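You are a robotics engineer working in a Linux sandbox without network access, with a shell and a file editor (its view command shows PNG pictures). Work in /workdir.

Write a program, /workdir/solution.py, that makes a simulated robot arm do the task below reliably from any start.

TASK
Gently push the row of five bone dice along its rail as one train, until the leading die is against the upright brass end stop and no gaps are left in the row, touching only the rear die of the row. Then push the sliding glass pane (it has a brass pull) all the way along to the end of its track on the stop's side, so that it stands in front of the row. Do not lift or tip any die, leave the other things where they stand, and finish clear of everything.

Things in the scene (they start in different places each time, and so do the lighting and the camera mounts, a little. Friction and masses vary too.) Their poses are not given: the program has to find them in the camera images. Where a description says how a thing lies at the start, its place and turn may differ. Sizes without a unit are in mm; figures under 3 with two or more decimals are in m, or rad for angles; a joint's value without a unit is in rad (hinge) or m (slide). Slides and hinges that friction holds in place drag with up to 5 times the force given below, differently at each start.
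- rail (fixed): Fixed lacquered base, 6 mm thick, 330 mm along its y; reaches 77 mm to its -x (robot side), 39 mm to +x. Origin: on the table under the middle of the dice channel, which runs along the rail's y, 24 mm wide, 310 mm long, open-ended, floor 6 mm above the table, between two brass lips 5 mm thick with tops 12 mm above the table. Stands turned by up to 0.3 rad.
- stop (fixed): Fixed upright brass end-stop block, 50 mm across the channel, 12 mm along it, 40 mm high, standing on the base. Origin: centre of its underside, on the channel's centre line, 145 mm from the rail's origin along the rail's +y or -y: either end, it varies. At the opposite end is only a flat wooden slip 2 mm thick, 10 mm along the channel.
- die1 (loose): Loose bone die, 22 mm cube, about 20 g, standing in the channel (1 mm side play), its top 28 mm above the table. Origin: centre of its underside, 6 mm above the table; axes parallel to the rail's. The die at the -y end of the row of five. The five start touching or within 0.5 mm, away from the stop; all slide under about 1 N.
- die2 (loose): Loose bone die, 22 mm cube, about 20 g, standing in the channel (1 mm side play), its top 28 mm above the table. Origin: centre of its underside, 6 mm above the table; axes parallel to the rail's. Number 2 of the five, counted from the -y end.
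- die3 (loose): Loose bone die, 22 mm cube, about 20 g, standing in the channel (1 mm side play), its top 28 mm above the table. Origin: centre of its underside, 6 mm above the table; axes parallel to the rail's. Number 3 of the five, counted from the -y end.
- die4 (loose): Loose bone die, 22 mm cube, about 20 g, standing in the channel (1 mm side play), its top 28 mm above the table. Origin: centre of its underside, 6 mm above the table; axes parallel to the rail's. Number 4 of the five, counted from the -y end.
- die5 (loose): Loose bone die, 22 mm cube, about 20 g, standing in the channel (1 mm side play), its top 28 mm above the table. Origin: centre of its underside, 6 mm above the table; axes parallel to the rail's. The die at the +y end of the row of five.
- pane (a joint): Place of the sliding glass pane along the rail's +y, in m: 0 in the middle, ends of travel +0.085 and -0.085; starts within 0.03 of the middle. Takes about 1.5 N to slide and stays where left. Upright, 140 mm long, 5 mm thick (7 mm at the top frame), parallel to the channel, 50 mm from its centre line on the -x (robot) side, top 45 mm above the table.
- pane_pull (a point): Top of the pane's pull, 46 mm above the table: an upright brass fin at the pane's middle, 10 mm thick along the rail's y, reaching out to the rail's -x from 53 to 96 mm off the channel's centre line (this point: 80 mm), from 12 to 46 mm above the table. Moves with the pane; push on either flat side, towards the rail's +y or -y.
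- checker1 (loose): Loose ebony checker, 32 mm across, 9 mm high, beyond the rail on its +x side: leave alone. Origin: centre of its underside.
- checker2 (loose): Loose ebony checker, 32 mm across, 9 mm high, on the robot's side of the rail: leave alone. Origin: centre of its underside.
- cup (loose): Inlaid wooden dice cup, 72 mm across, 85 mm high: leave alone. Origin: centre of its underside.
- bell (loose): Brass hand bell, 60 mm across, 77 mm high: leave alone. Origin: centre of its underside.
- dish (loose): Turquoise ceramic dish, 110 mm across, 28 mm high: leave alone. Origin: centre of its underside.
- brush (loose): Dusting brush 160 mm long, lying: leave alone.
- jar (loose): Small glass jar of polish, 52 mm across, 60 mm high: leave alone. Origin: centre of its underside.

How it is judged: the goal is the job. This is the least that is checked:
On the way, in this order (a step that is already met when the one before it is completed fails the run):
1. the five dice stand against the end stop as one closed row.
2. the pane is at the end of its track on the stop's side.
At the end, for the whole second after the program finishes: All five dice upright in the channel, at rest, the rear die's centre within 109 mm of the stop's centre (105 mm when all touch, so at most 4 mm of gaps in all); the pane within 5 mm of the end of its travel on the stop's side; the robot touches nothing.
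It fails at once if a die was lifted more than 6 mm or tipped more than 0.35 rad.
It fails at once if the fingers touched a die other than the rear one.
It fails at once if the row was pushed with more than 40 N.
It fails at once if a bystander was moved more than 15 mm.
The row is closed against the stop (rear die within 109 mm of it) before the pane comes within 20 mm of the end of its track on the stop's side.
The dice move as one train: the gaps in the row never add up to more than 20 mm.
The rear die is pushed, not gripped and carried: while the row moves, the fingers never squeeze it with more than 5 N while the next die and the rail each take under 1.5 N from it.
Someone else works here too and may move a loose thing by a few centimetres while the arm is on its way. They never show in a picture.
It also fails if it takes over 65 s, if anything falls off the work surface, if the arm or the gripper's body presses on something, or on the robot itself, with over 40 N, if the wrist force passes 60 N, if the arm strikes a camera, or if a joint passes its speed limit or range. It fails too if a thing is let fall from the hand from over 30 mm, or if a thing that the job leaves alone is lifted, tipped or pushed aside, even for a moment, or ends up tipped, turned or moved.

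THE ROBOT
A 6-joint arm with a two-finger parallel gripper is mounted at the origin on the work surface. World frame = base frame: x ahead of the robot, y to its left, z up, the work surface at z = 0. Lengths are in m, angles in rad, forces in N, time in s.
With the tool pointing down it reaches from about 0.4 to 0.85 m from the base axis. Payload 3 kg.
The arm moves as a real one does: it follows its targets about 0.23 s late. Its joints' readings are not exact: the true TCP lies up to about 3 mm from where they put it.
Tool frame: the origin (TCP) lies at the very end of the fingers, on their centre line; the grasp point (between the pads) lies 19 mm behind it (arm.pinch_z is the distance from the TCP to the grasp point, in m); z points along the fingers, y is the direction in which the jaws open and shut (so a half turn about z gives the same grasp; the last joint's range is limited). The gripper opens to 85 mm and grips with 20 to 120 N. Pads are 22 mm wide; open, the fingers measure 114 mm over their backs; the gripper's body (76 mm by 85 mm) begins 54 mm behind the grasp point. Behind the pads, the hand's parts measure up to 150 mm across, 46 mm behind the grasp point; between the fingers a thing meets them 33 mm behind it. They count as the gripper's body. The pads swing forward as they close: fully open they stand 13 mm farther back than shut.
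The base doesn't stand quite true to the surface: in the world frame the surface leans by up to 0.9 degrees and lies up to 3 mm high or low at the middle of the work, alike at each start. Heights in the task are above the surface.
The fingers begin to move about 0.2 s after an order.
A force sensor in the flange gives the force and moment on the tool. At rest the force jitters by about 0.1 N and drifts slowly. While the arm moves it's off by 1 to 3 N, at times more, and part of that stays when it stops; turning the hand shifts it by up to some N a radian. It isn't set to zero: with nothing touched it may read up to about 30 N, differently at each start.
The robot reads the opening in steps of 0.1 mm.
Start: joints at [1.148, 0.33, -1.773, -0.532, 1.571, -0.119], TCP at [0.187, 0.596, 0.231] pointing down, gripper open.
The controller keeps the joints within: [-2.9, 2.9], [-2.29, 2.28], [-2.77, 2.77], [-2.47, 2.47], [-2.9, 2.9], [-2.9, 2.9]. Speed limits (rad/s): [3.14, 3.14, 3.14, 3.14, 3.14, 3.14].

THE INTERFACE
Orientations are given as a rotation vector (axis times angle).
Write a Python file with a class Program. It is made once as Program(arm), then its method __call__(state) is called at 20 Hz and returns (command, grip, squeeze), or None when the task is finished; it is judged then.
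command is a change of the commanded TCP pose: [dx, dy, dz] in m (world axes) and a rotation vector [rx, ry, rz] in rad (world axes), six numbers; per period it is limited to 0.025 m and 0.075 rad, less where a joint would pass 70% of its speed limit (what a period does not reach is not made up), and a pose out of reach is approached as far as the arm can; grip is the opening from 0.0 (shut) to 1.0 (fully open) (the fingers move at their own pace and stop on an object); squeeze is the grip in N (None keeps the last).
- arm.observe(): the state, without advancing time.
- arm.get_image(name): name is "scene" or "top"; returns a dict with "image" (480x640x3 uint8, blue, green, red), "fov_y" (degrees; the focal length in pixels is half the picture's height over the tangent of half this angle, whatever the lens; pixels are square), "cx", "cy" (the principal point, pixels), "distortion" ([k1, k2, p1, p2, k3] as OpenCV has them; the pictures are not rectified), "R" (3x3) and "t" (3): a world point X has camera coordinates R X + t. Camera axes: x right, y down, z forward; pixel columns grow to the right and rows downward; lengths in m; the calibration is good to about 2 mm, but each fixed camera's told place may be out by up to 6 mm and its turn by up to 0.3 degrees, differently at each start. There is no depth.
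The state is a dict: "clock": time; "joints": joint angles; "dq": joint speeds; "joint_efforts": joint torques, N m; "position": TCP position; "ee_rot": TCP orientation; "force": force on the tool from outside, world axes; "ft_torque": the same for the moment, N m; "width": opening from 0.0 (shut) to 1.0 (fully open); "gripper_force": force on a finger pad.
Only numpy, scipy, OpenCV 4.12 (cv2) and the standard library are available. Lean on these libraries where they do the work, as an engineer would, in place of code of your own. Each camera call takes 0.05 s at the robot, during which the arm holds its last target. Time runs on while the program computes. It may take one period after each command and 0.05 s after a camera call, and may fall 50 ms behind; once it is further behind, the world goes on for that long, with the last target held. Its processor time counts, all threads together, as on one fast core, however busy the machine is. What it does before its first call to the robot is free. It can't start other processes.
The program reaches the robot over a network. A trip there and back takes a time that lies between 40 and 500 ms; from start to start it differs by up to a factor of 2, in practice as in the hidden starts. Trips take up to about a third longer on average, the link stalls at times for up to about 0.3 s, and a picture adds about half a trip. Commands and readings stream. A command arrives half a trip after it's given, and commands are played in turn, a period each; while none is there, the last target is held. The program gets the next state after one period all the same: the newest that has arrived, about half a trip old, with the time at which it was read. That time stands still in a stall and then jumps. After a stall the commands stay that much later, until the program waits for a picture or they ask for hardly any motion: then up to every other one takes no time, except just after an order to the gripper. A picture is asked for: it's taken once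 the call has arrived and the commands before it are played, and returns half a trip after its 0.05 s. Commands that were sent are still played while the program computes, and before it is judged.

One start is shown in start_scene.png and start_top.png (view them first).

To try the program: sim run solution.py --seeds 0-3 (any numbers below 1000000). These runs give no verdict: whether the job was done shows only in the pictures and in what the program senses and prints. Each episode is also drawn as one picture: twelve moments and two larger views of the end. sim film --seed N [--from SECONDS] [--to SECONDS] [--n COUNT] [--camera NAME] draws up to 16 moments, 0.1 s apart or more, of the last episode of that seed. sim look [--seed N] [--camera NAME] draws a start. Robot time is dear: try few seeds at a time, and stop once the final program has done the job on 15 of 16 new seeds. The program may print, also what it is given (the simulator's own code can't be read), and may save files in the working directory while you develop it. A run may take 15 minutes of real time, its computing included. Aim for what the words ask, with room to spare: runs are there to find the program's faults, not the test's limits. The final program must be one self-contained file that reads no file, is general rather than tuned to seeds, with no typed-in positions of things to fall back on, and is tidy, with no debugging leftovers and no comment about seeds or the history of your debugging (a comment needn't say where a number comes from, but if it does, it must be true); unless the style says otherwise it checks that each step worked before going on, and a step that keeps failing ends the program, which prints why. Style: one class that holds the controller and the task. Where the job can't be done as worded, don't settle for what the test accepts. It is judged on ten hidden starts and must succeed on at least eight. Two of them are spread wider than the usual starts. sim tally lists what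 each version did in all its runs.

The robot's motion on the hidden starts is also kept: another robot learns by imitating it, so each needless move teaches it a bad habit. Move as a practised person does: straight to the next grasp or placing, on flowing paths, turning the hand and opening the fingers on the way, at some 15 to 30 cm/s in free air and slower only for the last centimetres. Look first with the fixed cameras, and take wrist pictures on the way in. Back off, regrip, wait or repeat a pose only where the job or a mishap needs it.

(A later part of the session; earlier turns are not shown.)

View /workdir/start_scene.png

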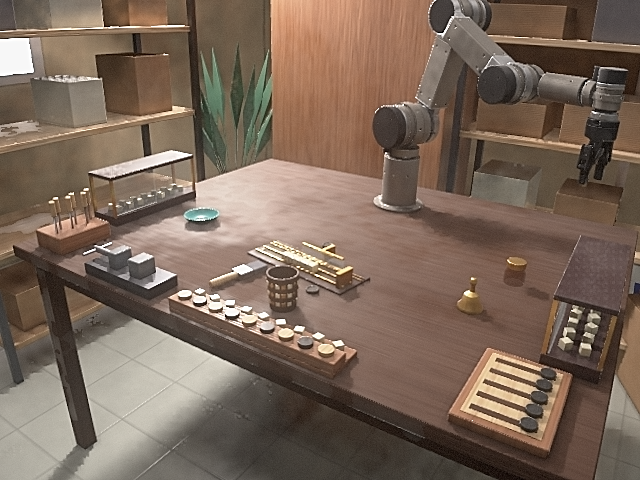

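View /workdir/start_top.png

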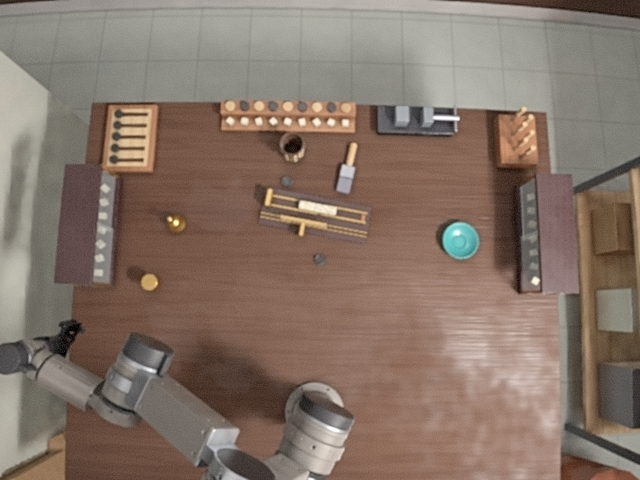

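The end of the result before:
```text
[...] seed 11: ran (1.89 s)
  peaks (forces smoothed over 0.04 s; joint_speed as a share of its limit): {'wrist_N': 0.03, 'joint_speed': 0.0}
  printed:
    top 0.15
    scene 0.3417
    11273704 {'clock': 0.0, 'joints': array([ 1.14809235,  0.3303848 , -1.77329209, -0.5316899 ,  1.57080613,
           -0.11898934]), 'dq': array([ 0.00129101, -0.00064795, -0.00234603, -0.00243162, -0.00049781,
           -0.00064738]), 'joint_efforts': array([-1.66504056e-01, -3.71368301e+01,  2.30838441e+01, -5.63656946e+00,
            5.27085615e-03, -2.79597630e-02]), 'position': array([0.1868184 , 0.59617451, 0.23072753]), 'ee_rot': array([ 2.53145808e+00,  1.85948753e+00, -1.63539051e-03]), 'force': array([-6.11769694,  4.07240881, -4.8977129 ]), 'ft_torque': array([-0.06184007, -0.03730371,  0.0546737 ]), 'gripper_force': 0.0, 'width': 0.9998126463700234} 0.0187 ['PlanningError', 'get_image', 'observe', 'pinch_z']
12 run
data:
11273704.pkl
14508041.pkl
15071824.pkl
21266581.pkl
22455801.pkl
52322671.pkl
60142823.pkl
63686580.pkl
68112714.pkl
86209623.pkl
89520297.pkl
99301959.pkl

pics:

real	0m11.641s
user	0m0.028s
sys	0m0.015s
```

```bash
cd /workdir; i=0; for t in $(grep -oP "^\s+\K\d{8}" grab.log); do mv data/$t.pkl data/s$i.pkl; i=$((i+1)); done
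cat > v.py <<'E'
import pickle,numpy as np,cv2
np.set_printoptions(precision=4,suppress=True)
for cam in ['top','scene']:
    T=[]
    for i in range(12):
        d=pickle.load(open(f'data/s{i}.pkl','rb'))[cam]
        if i<4: print(cam,{k:v for k,v in d.items() if k not in('image','R','t')},-np.array(d['R']).T@d['t'])
        f=240/np.tan(np.radians(d['fov_y'])/2)
        p=d['R']@np.array([.6,0,0])+d['t']; u,v=int(p[0]/p[2]*f+320),int(p[1]/p[2]*f+240)
        T.append(cv2.resize(d['image'][v-65:v+65,u-100:u+100],None,fx=3,fy=3,interpolation=cv2.INTER_CUBIC))
    cv2.imwrite(f'm_{cam}.png',np.vstack([np.hstack(T[k:k+3]) for k in range(0,12,3)]))
E
python3 v.py
```

View /workdir/m_top.png

View /workdir/m_scene.png

```text
top {'fov_y': 55.75621217051167, 'cx': 315.12930755672323, 'cy': 242.8523517756503, 'distortion': array([-0.1026,  0.    ,  0.    ,  0.    ,  0.    ])} [0.3209 0.0151 1.3548]
top {'fov_y': 55.75621217051167, 'cx': 315.12930755672323, 'cy': 242.8523517756503, 'distortion': array([-0.1026,  0.    ,  0.    ,  0.    ,  0.    ])} [0.3035 0.0259 1.3759]
top {'fov_y': 55.75621217051167, 'cx': 315.12930755672323, 'cy': 242.8523517756503, 'distortion': array([-0.1026,  0.    ,  0.    ,  0.    ,  0.    ])} [0.315  0.0429 1.381 ]
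top {'fov_y': 55.75621217051167, 'cx': 315.12930755672323, 'cy': 242.8523517756503, 'distortion': array([-0.1026,  0.    ,  0.    ,  0.    ,  0.    ])} [0.328  0.0261 1.3819]
scene {'fov_y': 49.20020262202755, 'cx': 324.9067577898557, 'cy': 240.91221836209095, 'distortion': array([-0.0867,  0.    ,  0.    ,  0.    ,  0.    ])} [1.5744 0.7078 0.6019]
scene {'fov_y': 49.20020262202755, 'cx': 324.9067577898557, 'cy': 240.91221836209095, 'distortion': array([-0.0867,  0.    ,  0.    ,  0.    ,  0.    ])} [1.5769 0.686  0.5637]
scene {'fov_y': 49.20020262202755, 'cx': 324.9067577898557, 'cy': 240.91221836209095, 'distortion': array([-0.0867,  0.    ,  0.    ,  0.    ,  0.    ])} [1.5936 0.7138 0.5875]
scene {'fov_y': 49.20020262202755, 'cx': 324.9067577898557, 'cy': 240.91221836209095, 'distortion': array([-0.0867,  0.    ,  0.    ,  0.    ,  0.    ])} [1.5928 0.6984 0.5889]
```

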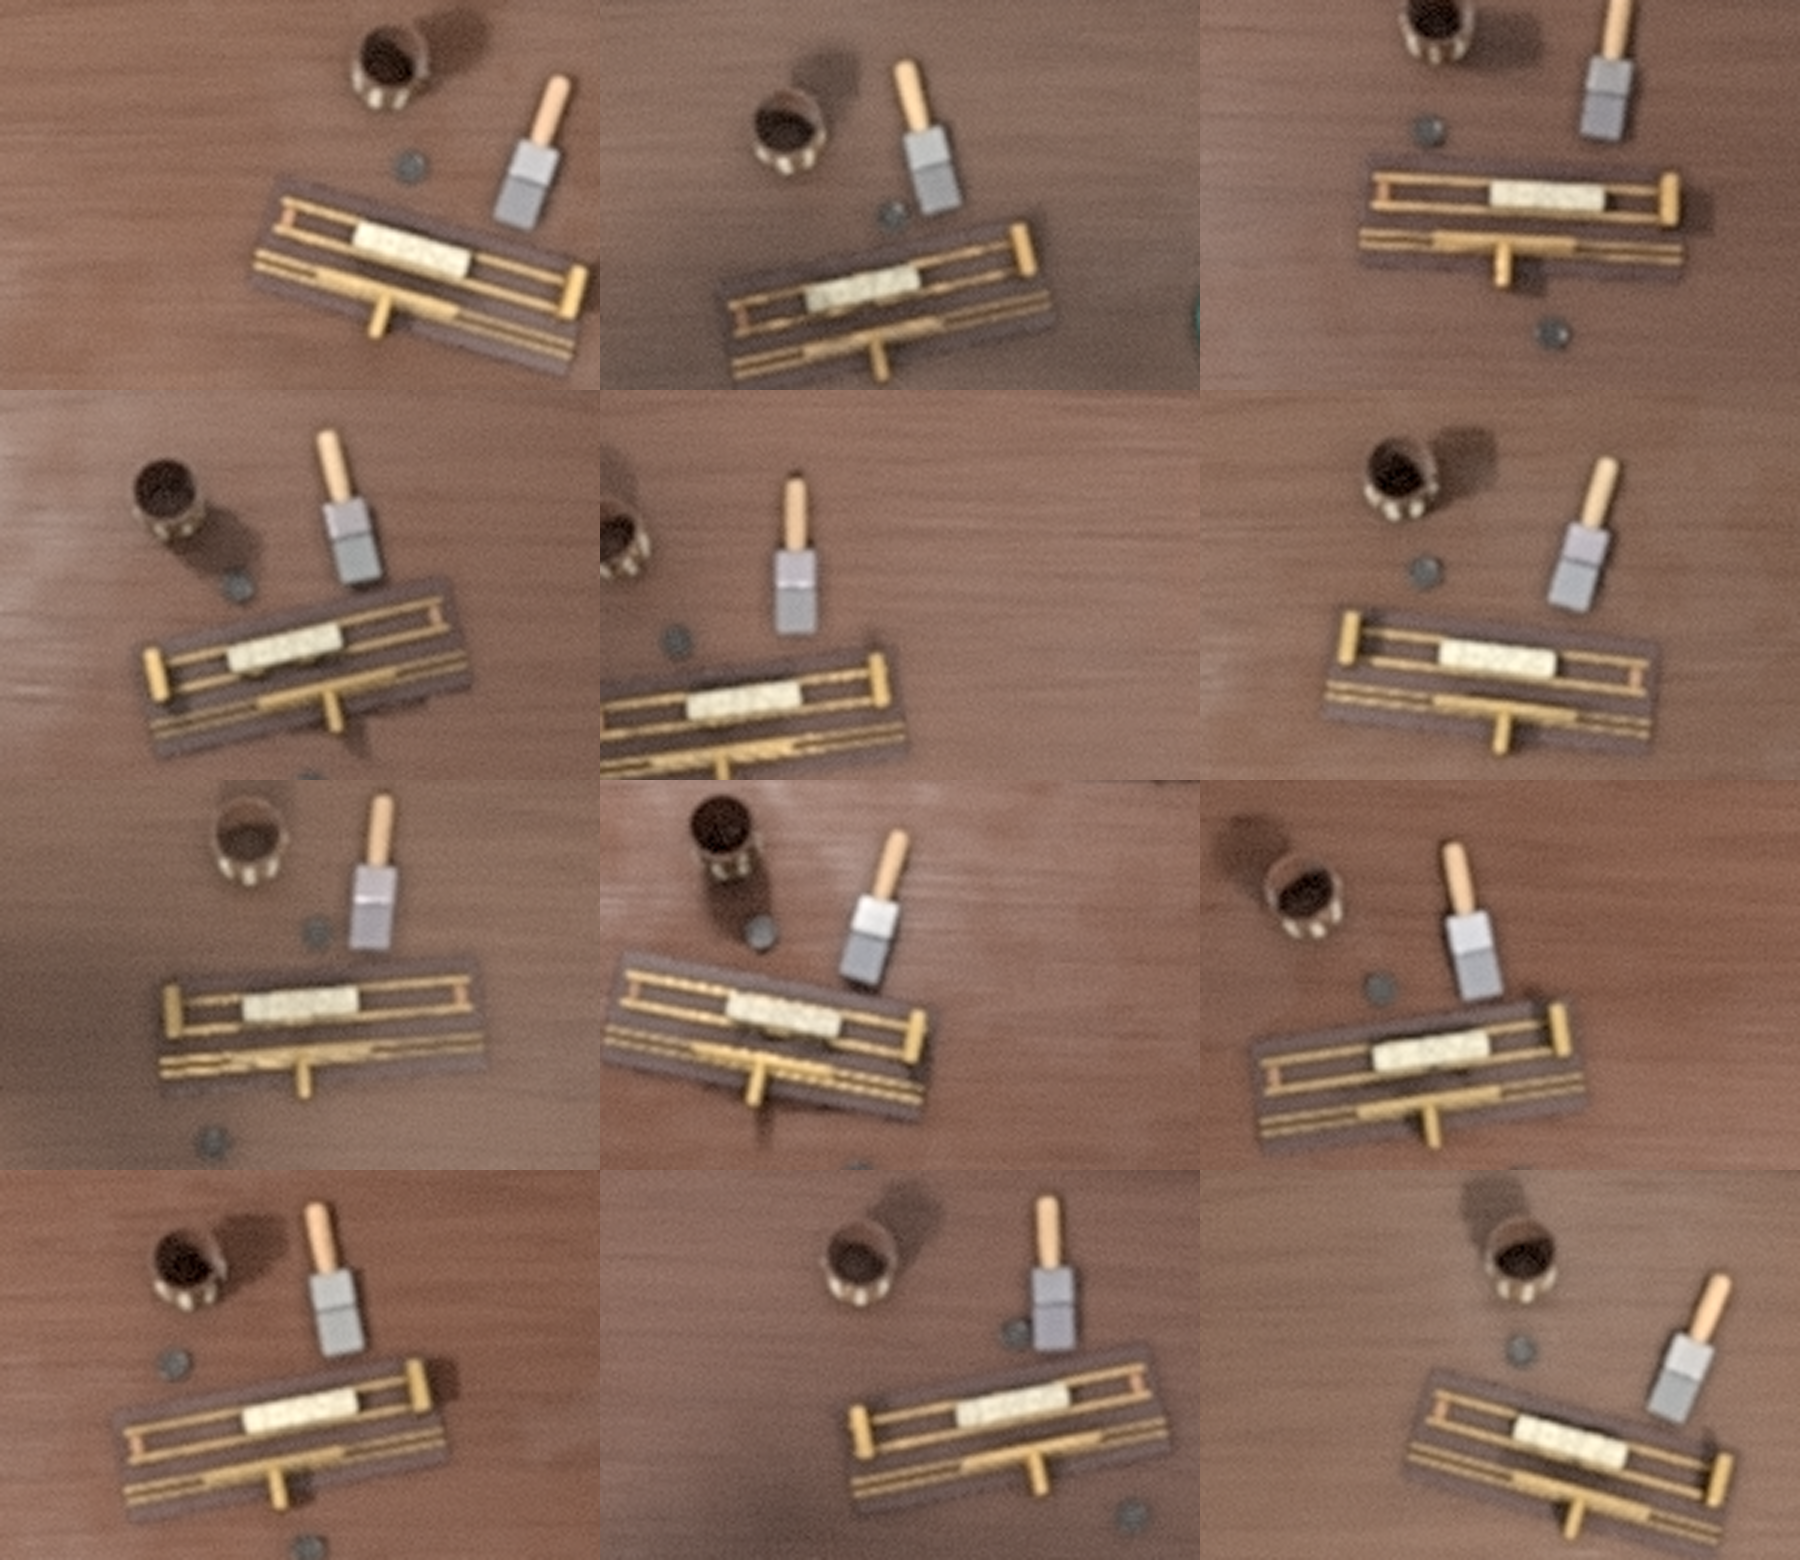

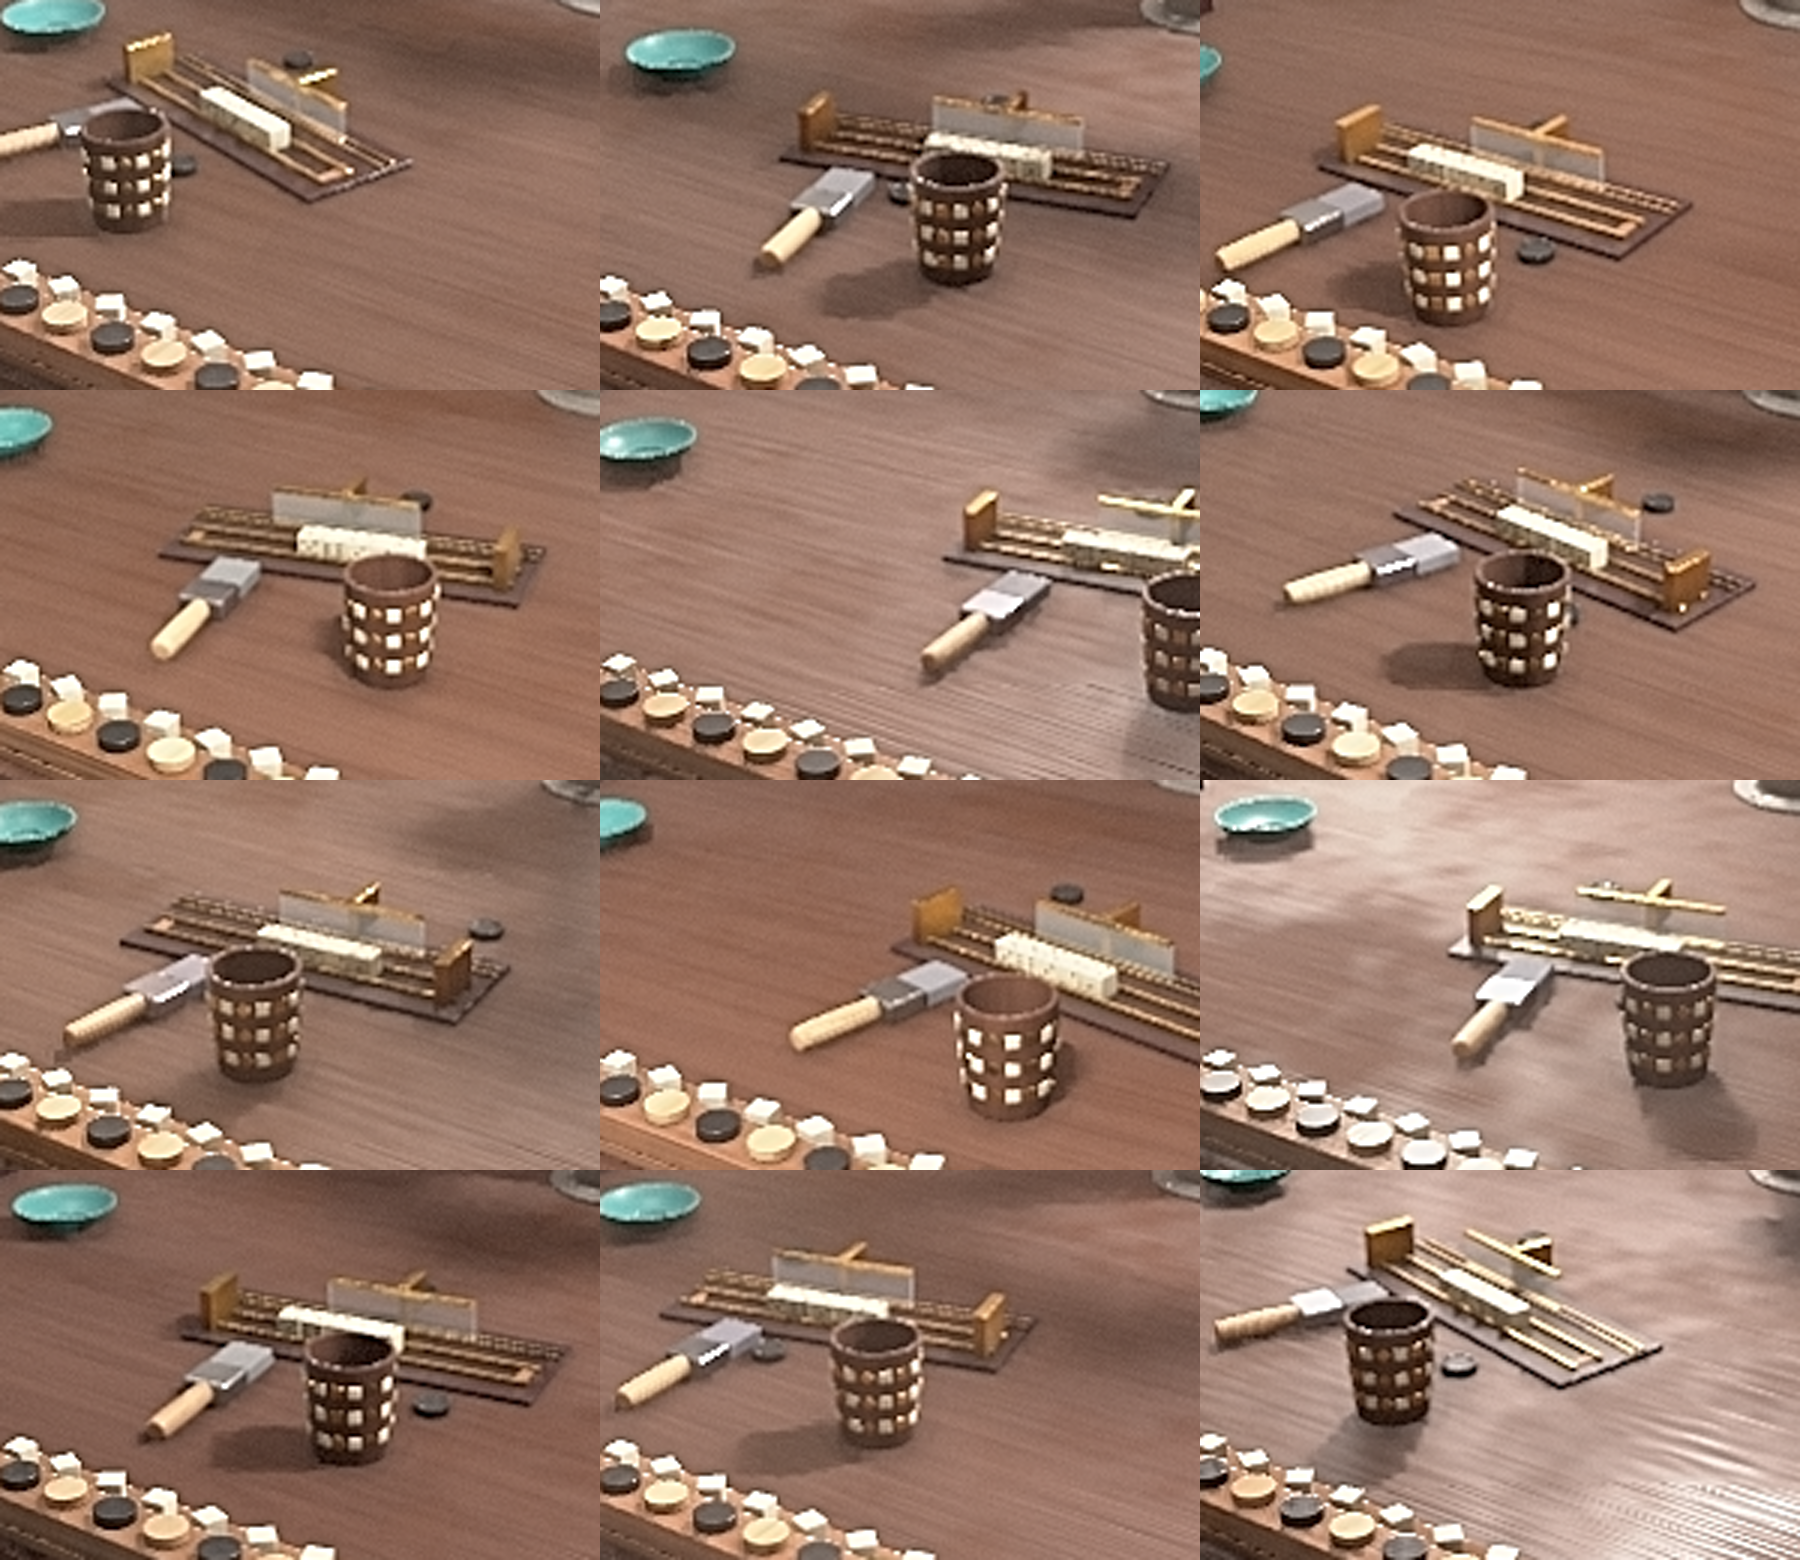

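```bash
cd /workdir; cat > vis.py <<'E'
import cv2
import numpy as np
from scipy.optimize import approx_fprime, least_squares
from scipy.spatial.transform import Rotation

MM = 1e-3
SURFACE = (0.0, 0.0, 0.0)
STOP_FACE = 139 * MM
ROW_HALF = 55 * MM
PANE_END = 85 * MM
SUPERSAMPLE = 4
TR=[5.5,1.6,10,160]
BLUR={'top':0.8,'scene':0.5}
CORNERS = np.array([[i, j, k] for i in (0, 1) for j in (0, 1) for k in (0, 1)])
FACES = [[(0, 1, 3, 2), (4, 5, 7, 6)], [(0, 1, 5, 4), (2, 3, 7, 6)], [(0, 2, 6, 4), (1, 3, 7, 5)]]
N_COLOURS = 1 + 3 * 9
X, Y, YAW, ROW, PANE = range(5)
FIT_STEP = np.array([MM, MM, 0.006, MM, MM])


class Vis:
    @staticmethod
    def surface_z(x, y):
        return SURFACE[0] + SURFACE[1] * x + SURFACE[2] * y

    def rail_frame(self, layout):
        """Rotation matrix and origin of the rail, lying on the work surface."""
        lean = Rotation.from_rotvec([SURFACE[2], -SURFACE[1], 0.0])
        turn = lean * Rotation.from_euler("z", layout[YAW])
        return turn.as_matrix(), np.array([layout[X], layout[Y], self.surface_z(*layout[:2])])

    @staticmethod
    def project(shot, points):
        """Pixel positions of world points."""
        focal = shot["image"].shape[0] / 2 / np.tan(np.radians(shot["fov_y"]) / 2)
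        matrix = np.array([[focal, 0, shot["cx"]], [0, focal, shot["cy"]], [0, 0, 1]])
        pixels, _ = cv2.projectPoints(np.reshape(points, (-1, 3)), cv2.Rodrigues(shot["R"])[0],
                                      shot["t"], matrix, shot["distortion"])
        return pixels[:, 0]

    @staticmethod
    def boxes(layout, side):
        """The rail as boxes (part, x range, y range, z range; mm): the flat ones, the tall ones."""
        row, pane, stop = layout[ROW] / MM, layout[PANE] / MM, 145 * side
        a,b,h,l=TR
        flat = [(0, (-77, 39), (-165, 165), (0, 6)),
                (1, (-12, 12), (-stop - 5, -stop + 5), (6, 8)),
                (2, (-17, -12), (-155, 155), (6, 12)),
                (2, (12, 17), (-155, 155), (6, 12)),
                (3, (-50-a-b, -50-a+b), (-l, l), (6, h)),
                (3, (-50+a-b, -50+a+b), (-l, l), (6, h))]
        tall = [(4, (-11, 11), (row - 55, row + 55), (11, 28)),
                (5, (-25, 25), (stop - 6, stop + 6), (6, 40)),
                (6, (-52.5, -47.5), (pane - 70, pane + 70), (10, 41)),
                (7, (-53.5, -46.5), (pane - 70, pane + 70), (41, 45)),
                (8, (-96, -53), (pane - 5, pane + 5), (12, 46))]
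        return flat, tall

    def faces(self, shot, layout, side):
        """The model's visible faces as (colour index, pixel polygon), from back to front."""
        turn, origin = self.rail_frame(layout)
        eye = turn.T @ (-shot["R"].T @ shot["t"] - origin) / MM
        flat, tall = self.boxes(layout, side)
        tall.sort(key=lambda b: (-abs(sum(b[1]) / 2 - eye[0]), -abs(sum(b[2]) / 2 - eye[1])))
        boxes = flat + tall
        corners = np.array([box[1:] for box in boxes])[:, np.arange(3), CORNERS] * MM
        pixels = self.project(shot, corners @ turn.T + origin).reshape(-1, 8, 2)
        return [(1 + 3 * box[0] + axis, points[list(FACES[axis][int(eye[axis] > high)])])
                for box, points in zip(boxes, pixels)
                for axis, (low, high) in enumerate(box[1:]) if not low <= eye[axis] <= high]

    def window(self, shot, layout, side):
        """Rectangle of the picture around the rail, and the mask of the rail within it."""
        points = np.rint(np.vstack([p for _, p in self.faces(shot, layout, side)])).astype(np.int32)
        mask = np.zeros(shot["image"].shape[:2], np.uint8)
        cv2.fillConvexPoly(mask, cv2.convexHull(points), 1)
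        mask = cv2.dilate(mask, np.ones((7, 7), np.uint8))
        u, v, w, h = cv2.boundingRect(mask)
        return (u, v, w, h), mask[v:v + h, u:u + w] > 0

    def paint(self, shot, layout, side, rect, colours):
        """The model drawn into the rectangle, supersampled."""
        u, v, w, h = rect
        canvas = np.empty((h * SUPERSAMPLE, w * SUPERSAMPLE, len(colours[0])), np.uint8)
        cv2.rectangle(canvas, (0, 0), canvas.shape[1::-1], colours[0], -1)
        for index, polygon in self.faces(shot, layout, side):
            polygon = (polygon - (u, v) + 0.5) * SUPERSAMPLE - 0.5
            cv2.fillConvexPoly(canvas, np.rint(polygon * 16).astype(np.int32), colours[index], shift=4)
        return canvas

    @staticmethod
    def soften(canvas):
        """A supersampled drawing as the camera would record it."""
        small = cv2.resize(canvas, None, fx=1 / SUPERSAMPLE, fy=1 / SUPERSAMPLE,
                           interpolation=cv2.INTER_AREA)
        return cv2.GaussianBlur(small.astype(np.float32), (0, 0), 0.6)

    def misfit(self, shot, layout, side):
        """Takes the faces' colours from the picture; returns layout -> pixel differences."""
        rect, mask = self.window(shot, layout, side)
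        u, v, w, h = rect
        seen = shot["image"][v:v + h, u:u + w][mask].astype(float)
        labels = self.paint(shot, layout, side, rect, [[i] for i in range(N_COLOURS)])
        shares = np.stack([self.soften(cv2.inRange(labels, i, i))[mask]
                           for i in range(N_COLOURS)], axis=1) / 255.0
        weights = np.ones(len(seen))
        for _ in range(3):
            weighted = shares.T * weights
            colours = np.linalg.solve(weighted @ shares + 0.01 * np.eye(N_COLOURS),
                                      weighted @ seen + 0.01 * seen.mean(axis=0))
            weights = 1 / (1 + np.mean((shares @ colours - seen) ** 2, axis=1) / 30 ** 2)
        colours = np.clip(colours, 0, 255).tolist()
        self.dbg=(rect,colours)
        return lambda trial: (self.soften(self.paint(shot, trial, side, rect, colours))[mask] - seen).ravel()

    @staticmethod
    def cost(differences):
        return np.mean(np.log1p((differences / 30) ** 2))

    def refine(self, shot, layout, side, free, rounds=2):
        """Adjusts the free entries of the layout until the model matches the picture."""
        basis = np.diag(FIT_STEP)[:, free]
        for _ in range(rounds):
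            misfit = self.misfit(shot, layout, side)

            def residual(steps):
                return misfit(layout + basis @ steps)

            fit = least_squares(residual, np.zeros(len(free)),
                                lambda steps: approx_fprime(steps - 0.25, residual, 1.0),
                                loss="soft_l1", f_scale=30, x_scale=4.0, max_nfev=5)
            layout = layout + basis @ fit.x
        return layout

    @staticmethod
    def yellowness(image):
        """High on brass and bone, low on the table, the lacquer and white glare."""
        return image.astype(np.float32) @ np.float32([-1.0, 1.6, -0.4])

    def search(self, shot):
        """Rough layout and the stop's side, by matching the brass strips in a plan view."""
        cell = 3 * MM
        xs, ys = np.arange(0.25, 1.0, cell), np.arange(-0.6, 0.6, cell)
        yellow = self.yellowness(shot["image"])
        gx, gy = np.meshgrid(xs[2::5], ys[2::5], indexing="ij")
        grid = self.project(shot, np.stack([gx, gy, self.surface_z(gx, gy) + 12 * MM], axis=-1))
        grid = cv2.resize(grid.reshape(*gx.shape, 2).astype(np.float32), None, fx=5, fy=5)
        plan = cv2.remap(yellow, grid, None, cv2.INTER_LINEAR)
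        tx, ty = np.mgrid[-120:120.1, -180:180.1]
        pattern = np.zeros(tx.shape, np.float32)
        pattern[(abs(tx + 19) < 58) & (abs(ty) < 165)] = -0.15
        pattern[(abs(abs(tx) - 14.5) < 3) & (abs(ty) < 155)] = 1
        pattern[(abs(tx + 50) < 8) & (abs(ty) < 160)] = 0.7
        pattern[(abs(tx) < 15) & (abs(ty) < 55)] = 1
        best = (-1, None)
        for yaw in np.arange(-0.6, 0.61, 0.04):
            warp = cv2.getRotationMatrix2D((180, 120), np.degrees(yaw), 1.0)
            turned = cv2.blur(cv2.warpAffine(pattern, warp, pattern.shape[::-1]), (5, 5))[::3, ::3]
            _, score, _, (j, i) = cv2.minMaxLoc(cv2.matchTemplate(plan, turned, cv2.TM_CCOEFF_NORMED))
            if score > best[0]:
                best = (score, np.array([xs[i + 40], ys[j + 60], yaw, 0.0, 0.0]))
        score, layout = best
        self.score=score
        turn, origin = self.rail_frame(layout)
        along = np.arange(-170, 171)

        def profile(across, height, length):
            points = np.array([[(x, y, height) for y in along] for x in across]) * MM
            pixels = self.project(shot, points @ turn.T + origin).astype(np.float32)
            strip = cv2.remap(yellow, pixels.reshape(len(across), -1, 2), None, cv2.INTER_LINEAR)
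            return np.convolve(strip.mean(axis=0), np.ones(length) / length, "same")

        layout[ROW] = along[np.argmax(profile((-4, 0, 4), 28, 110))] * MM
        layout[PANE] = along[np.argmax(profile((-88, -82, -76), 46, 10))] * MM
        ends = profile((-22, -5, 0, 5, 22), 40, 12)
        side = 1 if ends[along > 125].max() > ends[along < -125].max() else -1
        self.ends=(ends[along > 125].max() , ends[along < -125].max())
        return layout, side

    def register(self, shot, layout, side):
        """Shifts the layout to where a second camera, with its own mounting error, sees it."""
        rect, mask = self.window(shot, layout, side)
        u, v, w, h = rect
        shades = [[20]] + [[s] for s in (10, 30, 70, 60, 90, 70, 30, 70, 70) for _ in range(3)]
        model = self.soften(self.paint(shot, layout, side, rect, shades))
        reach = 12
        seen = cv2.getRectSubPix(self.yellowness(shot["image"]), (w + 2 * reach, h + 2 * reach),
                                 (u + (w - 1) / 2, v + (h - 1) / 2))
        _, score, _, place = cv2.minMaxLoc(cv2.matchTemplate(seen, model, cv2.TM_CCOEFF_NORMED))
        self.score2=score
        pixel = self.project(shot, self.rail_frame(layout)[1])[0] + np.array(place) - reach
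        return self.locate(layout, [(shot, pixel)])

    def locate(self, layout, sightings):
        """The layout moved over the surface so that its origin best meets the (shot, pixel) pairs."""
        def residual(xy):
            point = np.array([*xy, self.surface_z(*xy)])
            return np.concatenate([self.project(shot, point)[0] - pixel for shot, pixel in sightings])
        return np.concatenate([least_squares(residual, layout[:2]).x, layout[2:]])
E
cat > tv.py <<'E'
import pickle,time,numpy as np,cv2
from vis import *
cv2.setNumThreads(1)
np.set_printoptions(precision=4,suppress=True,linewidth=200)
V=Vis();T=[];out=[]
for i in range(12):
    d=pickle.load(open(f'data/s{i}.pkl','rb'))
    t0=time.process_time()
    l0,s=V.search(d['top']);t1=time.process_time()
    l=V.refine(d['top'],l0,s,[0,1,2,3,4]);t2=time.process_time();g1=V.dbg
    m0=V.register(d['scene'],l,s); m=V.refine(d['scene'],m0,s,[0,1,2,3,4]);t3=time.process_time();g2=V.dbg
    l2=V.refine(d['top2'],l,s,[0,1,2,3,4],4)
    print(i,s,'%.2f %.2f'%(V.score,V.score2),np.round(V.ends),l,'coarse',((l0-l)*1e3).round(1),'rep',((l2-l)*1e3).round(1),'scene',((m-l)*1e3).round(1),((m0-m)*1e3).round(1)[:2],'t %.2f %.2f %.2f'%(t1-t0,t2-t1,t3-t2))
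    out.append((l2,m,s))
    row=[]
    for c,L,(r,col) in(('top',l,g1),('scene',m,g2)):
        r=(r[0],r[1],150,75)
        row+=[d[c]['image'][r[1]:r[1]+75,r[0]:r[0]+150],V.soften(V.paint(d[c],L,s,r,col)).astype(np.uint8)]
    T.append(np.hstack(row))
pickle.dump(out,open('fits.pkl','wb'))
cv2.imwrite('fit.png',cv2.resize(np.vstack([T[k] for k in (0,1,3,4,6,8,11)]),None,fx=3,fy=3,interpolation=cv2.INTER_CUBIC))
E
OMP_NUM_THREADS=1 OPENBLAS_NUM_THREADS=1 python3 tv.py
```

View /workdir/fit.png

```text
0 -1 0.73 0.69 [40. 79.] [ 0.5519 -0.1247 -0.2901  0.0024  0.0154] coarse [ 1.1  4.7 10.1 -4.4 -4.4] rep [-0.3 -1.  -0.1  1.1  1. ] scene [-27.5 -20.  -16.    9.9  10.6] [-2.2  3.7] t 0.07 0.09 0.09
1 -1 0.75 0.43 [26. 64.] [0.511  0.0242 0.202  0.0016 0.0032] coarse [ 0.  -0.2 -2.   0.4 -0.2] rep [0. 0. 0. 0. 0.] scene [ -9.3 -27.6 -20.   14.    1.6] [-8.4 -5.5] t 0.06 0.05 0.07
2 -1 0.73 0.76 [41. 66.] [ 0.6078 -0.0545 -0.0297 -0.0056  0.0376] coarse [ -0.8  -2.5 -10.3   2.6   1.4] rep [ 0.4  3.6  0.5 -3.7 -3.6] scene [ -7.4  19.   -8.6 -12.2  -9.6] [ 0.9 -7.5] t 0.05 0.06 0.07
3 1 0.72 0.67 [73. 30.] [ 0.5459 -0.0069  0.2532  0.0108 -0.0197] coarse [ -1.9   6.9 -13.2  -6.8  -8.3] rep [ 0.6 -2.  -0.4  1.6  2.2] scene [ -2.   -1.6 -18.8   2.9   0.5] [-3.2 -1.9] t 0.06 0.08 0.08
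4 -1 0.76 0.57 [28. 71.] [ 0.4857  0.1482  0.1453 -0.0053  0.0219] coarse [ 1.3 -7.2 14.7  7.3  9.1] rep [-0.3  1.9 -0.2 -2.1 -2. ] scene [-17.2 -10.5  -4.6   1.8   3.6] [0.8 1.8] t 0.06 0.08 0.08
5 1 0.77 0.65 [70. 39.] [ 0.5323 -0.0031 -0.1315 -0.0028 -0.015 ] coarse [-0.3  0.1 11.5 -0.2  1. ] rep [0. 0. 0. 0. 0.] scene [ -6.2 -10.4 -10.7   0.7   0.2] [-8.  -2.4] t 0.06 0.05 0.08
6 1 0.75 0.50 [51. 41.] [ 0.5784 -0.0141  0.099   0.0021  0.0073] coarse [-1.4  2.1 21.  -1.1 -0.3] rep [ 0.3 -0.9  0.4  0.9  0.9] scene [  5.2  -3.5 -26.8   2.6   2.4] [-10.1   0. ] t 0.06 0.07 0.09
7 -1 0.70 0.78 [42. 73.] [ 0.5638  0.1164 -0.1597 -0.0123 -0.0027] coarse [-1.8 -8.4 -0.3  8.3  9.7] rep [ 0. -0.  0.  0. -0.] scene [ -9.1   0.5 -23.6   1.2   0.4] [-3.1 -1.7] t 0.06 0.07 0.08
8 -1 0.75 0.46 [35. 70.] [ 0.5257  0.0613  0.1712 -0.0058  0.0041] coarse [  0.3  -4.3 -11.2   4.8   3.9] rep [-1.3  7.4 -0.1 -7.6 -7.5] scene [ -5.1   2.7 -22.1  -7.6 -11.7] [ 0.8 -8.3] t 0.06 0.07 0.08
9 -1 0.74 0.49 [40. 69.] [ 0.5594 -0.0056  0.1653 -0.0061  0.0324] coarse [-0.4 -0.4 -5.3  1.1 -0.4] rep [ 0.2 -0.1 -0.1  0.2  0.1] scene [ -9.   14.2  18.6 -10.3  -7.2] [-4.8 -4.6] t 0.07 0.07 0.08
10 1 0.73 0.61 [68. 38.] [ 0.5668 -0.1172  0.2266 -0.0113 -0.0172] coarse [ 1.2 -5.8 13.4  7.3  7.2] rep [-0.   0.4  0.2 -0.3 -0.4] scene [ -6.2   2.3 -22.1  -1.5  -4.1] [-0.6 -4.1] t 0.06 0.08 0.06
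11 -1 0.76 0.47 [41. 72.] [ 0.5253 -0.0891 -0.2785  0.0067 -0.016 ] coarse [ 0.7  2.1 -1.5 -1.7 -2. ] rep [-0. -0. -0.  0. -0.] scene [ -6.  -23.1 -18.3  12.9  11.4] [-4.4  1.3] t 0.06 0.06 0.07
```

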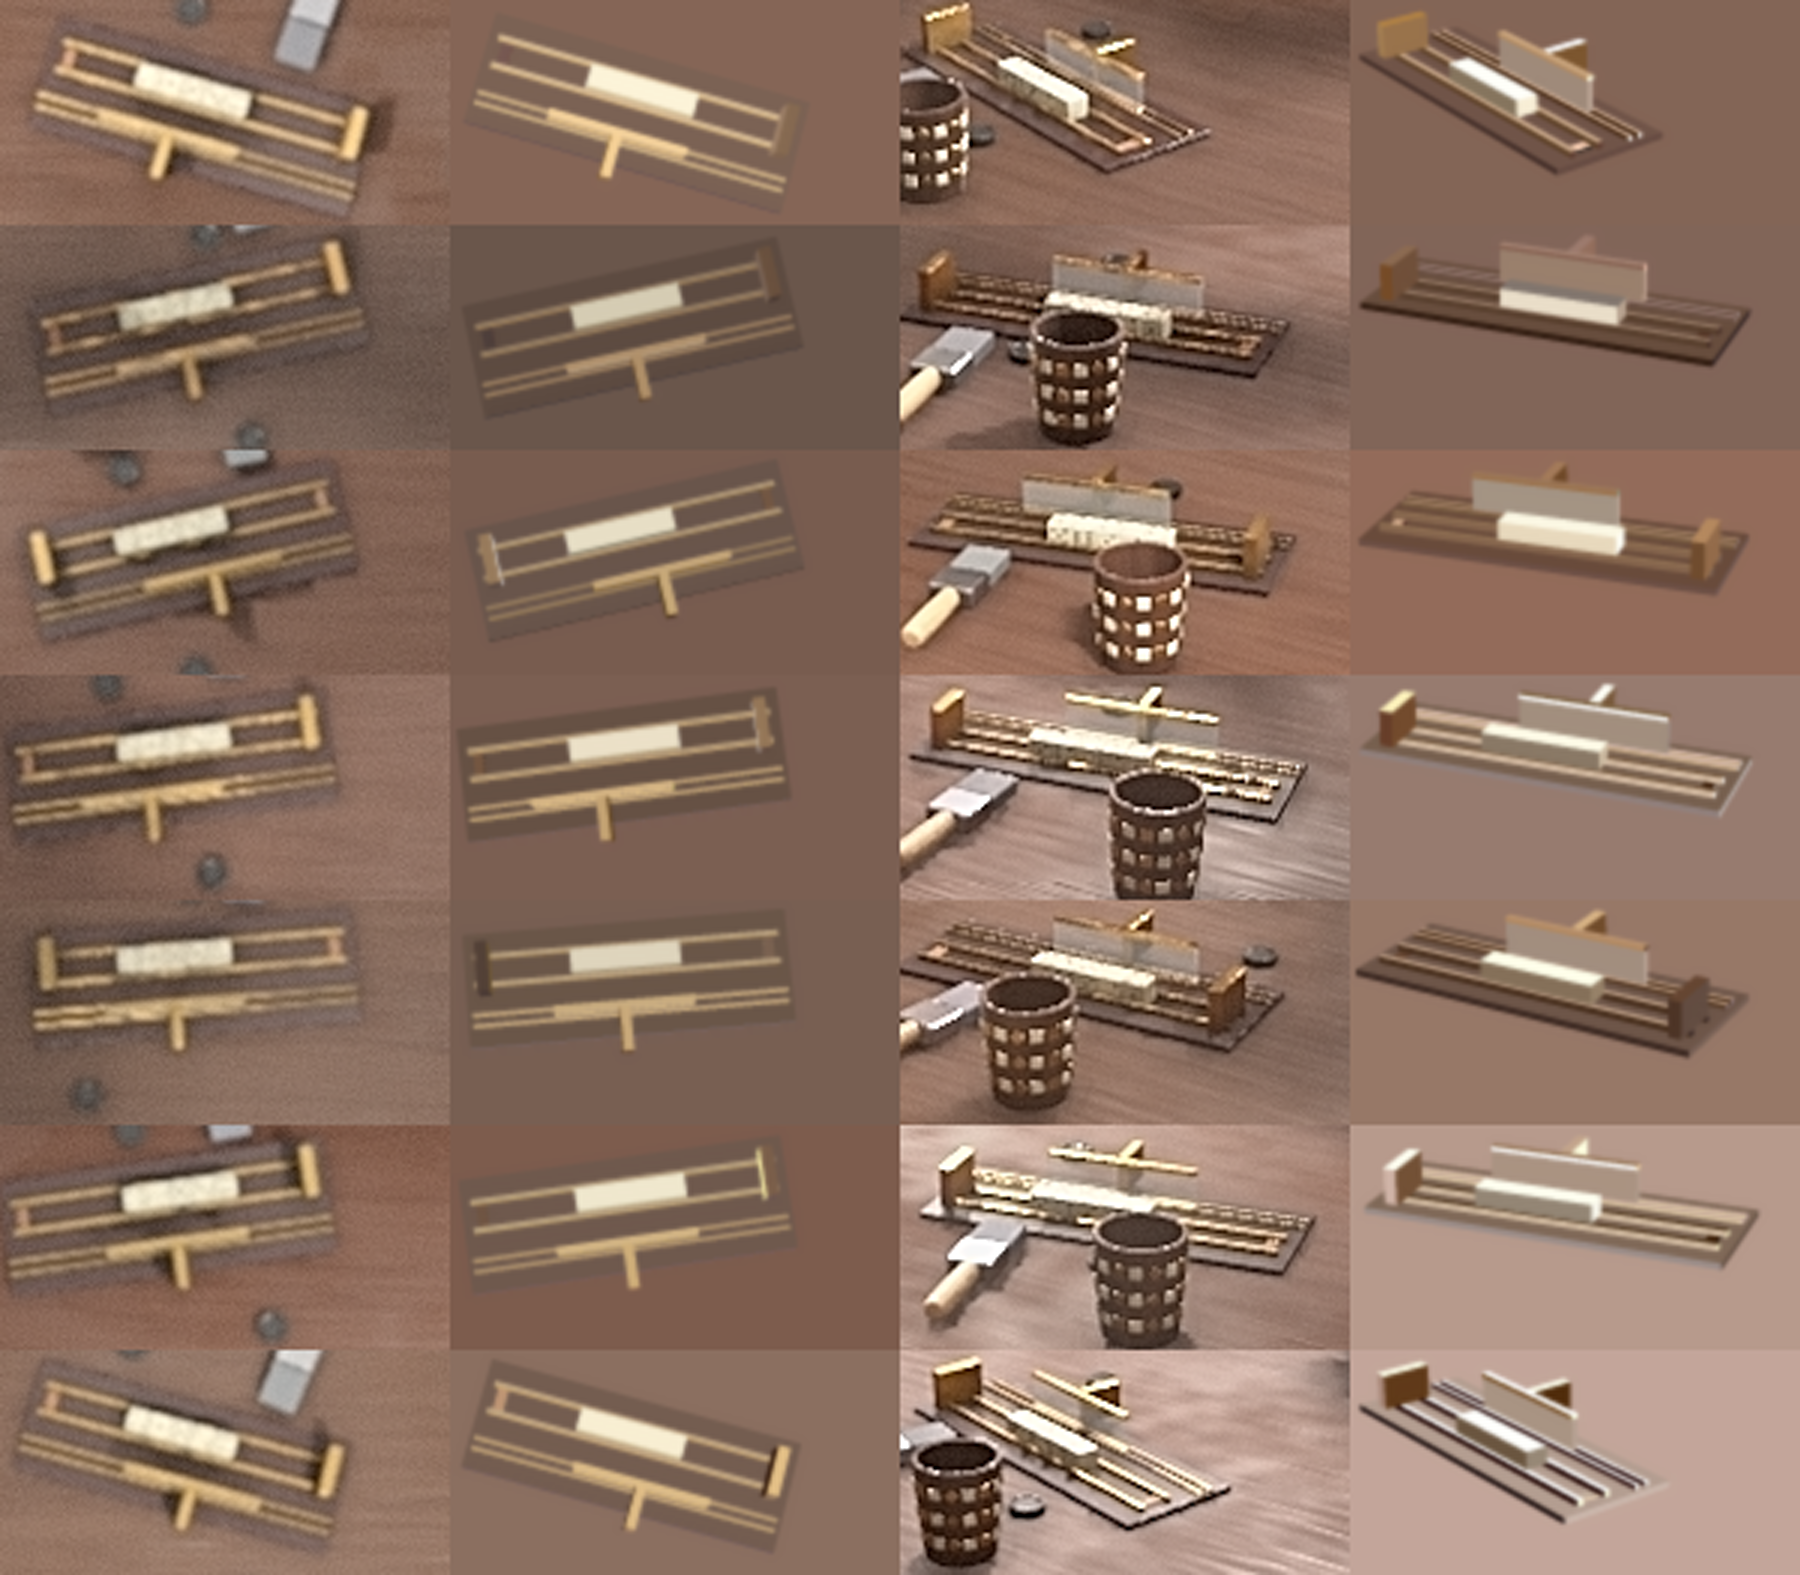

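```bash
cd /workdir; cat vis.py > probe.py; cat >> probe.py <<'E'

import pickle
class Program(Vis):
    def __init__(s, arm):
        s.arm=arm; s.g=s.run(); s.log=[]
    def __call__(s, st):
        s.st=st
        if not s.log: s.p=st['position'].copy(); s.r=Rotation.from_rotvec(st['ee_rot'])
        s.log.append([st['clock'],*s.p,*st['position'],*st['force']])
        return next(s.g,None)
    def step(s,p,r=None):
        r=r if r is not None else s.r
        c=np.r_[p-s.p,(r*s.r.inv()).as_rotvec()]; s.p=p; s.r=r
        return c,0.0,40
    def go(s,p,v=.25,r=None):
        p0=s.p;r0=s.r; n=int(max(8,np.linalg.norm(p-p0)/v*20*1.5))
        w=((r if r is not None else r0)*r0.inv()).as_rotvec()
        for k in range(1,n+1):
            u=k/n;u=u*u*(3-2*u); yield s.step(p0+(p-p0)*u,Rotation.from_rotvec(w*u)*r0)
    def run(s):
        sh=s.arm.get_image('top'); l,side=s.search(sh); T,o=s.rail_frame(l)
        R=Rotation.from_euler('z',np.pi/2*0)*Rotation.from_euler('x',np.pi)
        for x,y in [(-.09,.215),(.09,.215),(.09,-.215),(-.09,-.215)]:
            q=o+T@[x,y,0]
            yield from s.go(q+[0,0,.13],r=R)
            yield from s.go(q+[0,0,.011])
            for _ in range(10): yield s.step(s.p)
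            f0=s.st['force'].copy()
            while s.st['force'][2]-f0[2]<3 and s.p[2]>-.014: yield s.step(s.p-[0,0,.005/20])
            print('touch',s.st['position'].round(4),s.p.round(4),(s.st['force']-f0).round(1))
            yield s.step(s.p+[0,0,.002])
            yield from s.go(q+[0,0,.13])
        np.save('/workdir/data/probe%d.npy'%int(l[0]*1e3),s.log)
E
sim run probe.py --seeds 5-6; sim run probe.py --seeds 9; ls data pics
```

```text
seed 5: stopped at 7.45 s: the force at the wrist passed 60 N (7.45 s)
  peaks (forces smoothed over 0.04 s; joint_speed as a share of its limit): {'wrist_N': 60.81, 'joint_speed': 0.26}
  printed:
    touch [ 0.4687  0.2212 -0.001 ] [ 0.4684  0.2212 -0.0038] [-3.4 -1.3  5.6]
seed 6: stopped at 7.42 s: the force at the wrist passed 60 N (7.42 s)
  peaks (forces smoothed over 0.04 s; joint_speed as a share of its limit): {'wrist_N': 60.87, 'joint_speed': 0.28}
  printed:
    touch [ 0.4622  0.1907 -0.0008] [ 0.4619  0.1907 -0.0033] [-7.5 -3.1 11.2]
seed 5 drawn, picture: /workdir/pics/film_14_5.png
seed 6 drawn, picture: /workdir/pics/film_14_6.png
2 run
seed 9: ran (26.95 s)
  peaks (forces smoothed over 0.04 s; joint_speed as a share of its limit): {'wrist_N': 53.81, 'joint_speed': 0.32}
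  printed:
    touch [ 0.4362  0.1919 -0.0007] [ 0.4359  0.1919 -0.003 ] [-1.6 -0.9  3. ]
    touch [ 0.6138  0.2209 -0.0015] [ 0.6136  0.2206 -0.004 ] [-3.7 -1.   5.2]
    touch [ 0.6812 -0.2033  0.0024] [ 0.6821 -0.2039  0.001 ] [-1.3  0.4  4.1]
    touch [ 0.5046 -0.2324  0.0034] [ 0.5044 -0.2326  0.001 ] [-0.7  1.2  5. ]
seed 9 drawn, picture: /workdir/pics/film_15_9.png
1 run
data:
probe559.npy
s0.pkl
s1.pkl
s10.pkl
s11.pkl
s2.pkl
s3.pkl
s4.pkl
s5.pkl
s6.pkl
s7.pkl
s8.pkl
s9.pkl

pics:
film_14_5.png
film_14_6.png
film_15_9.png
```

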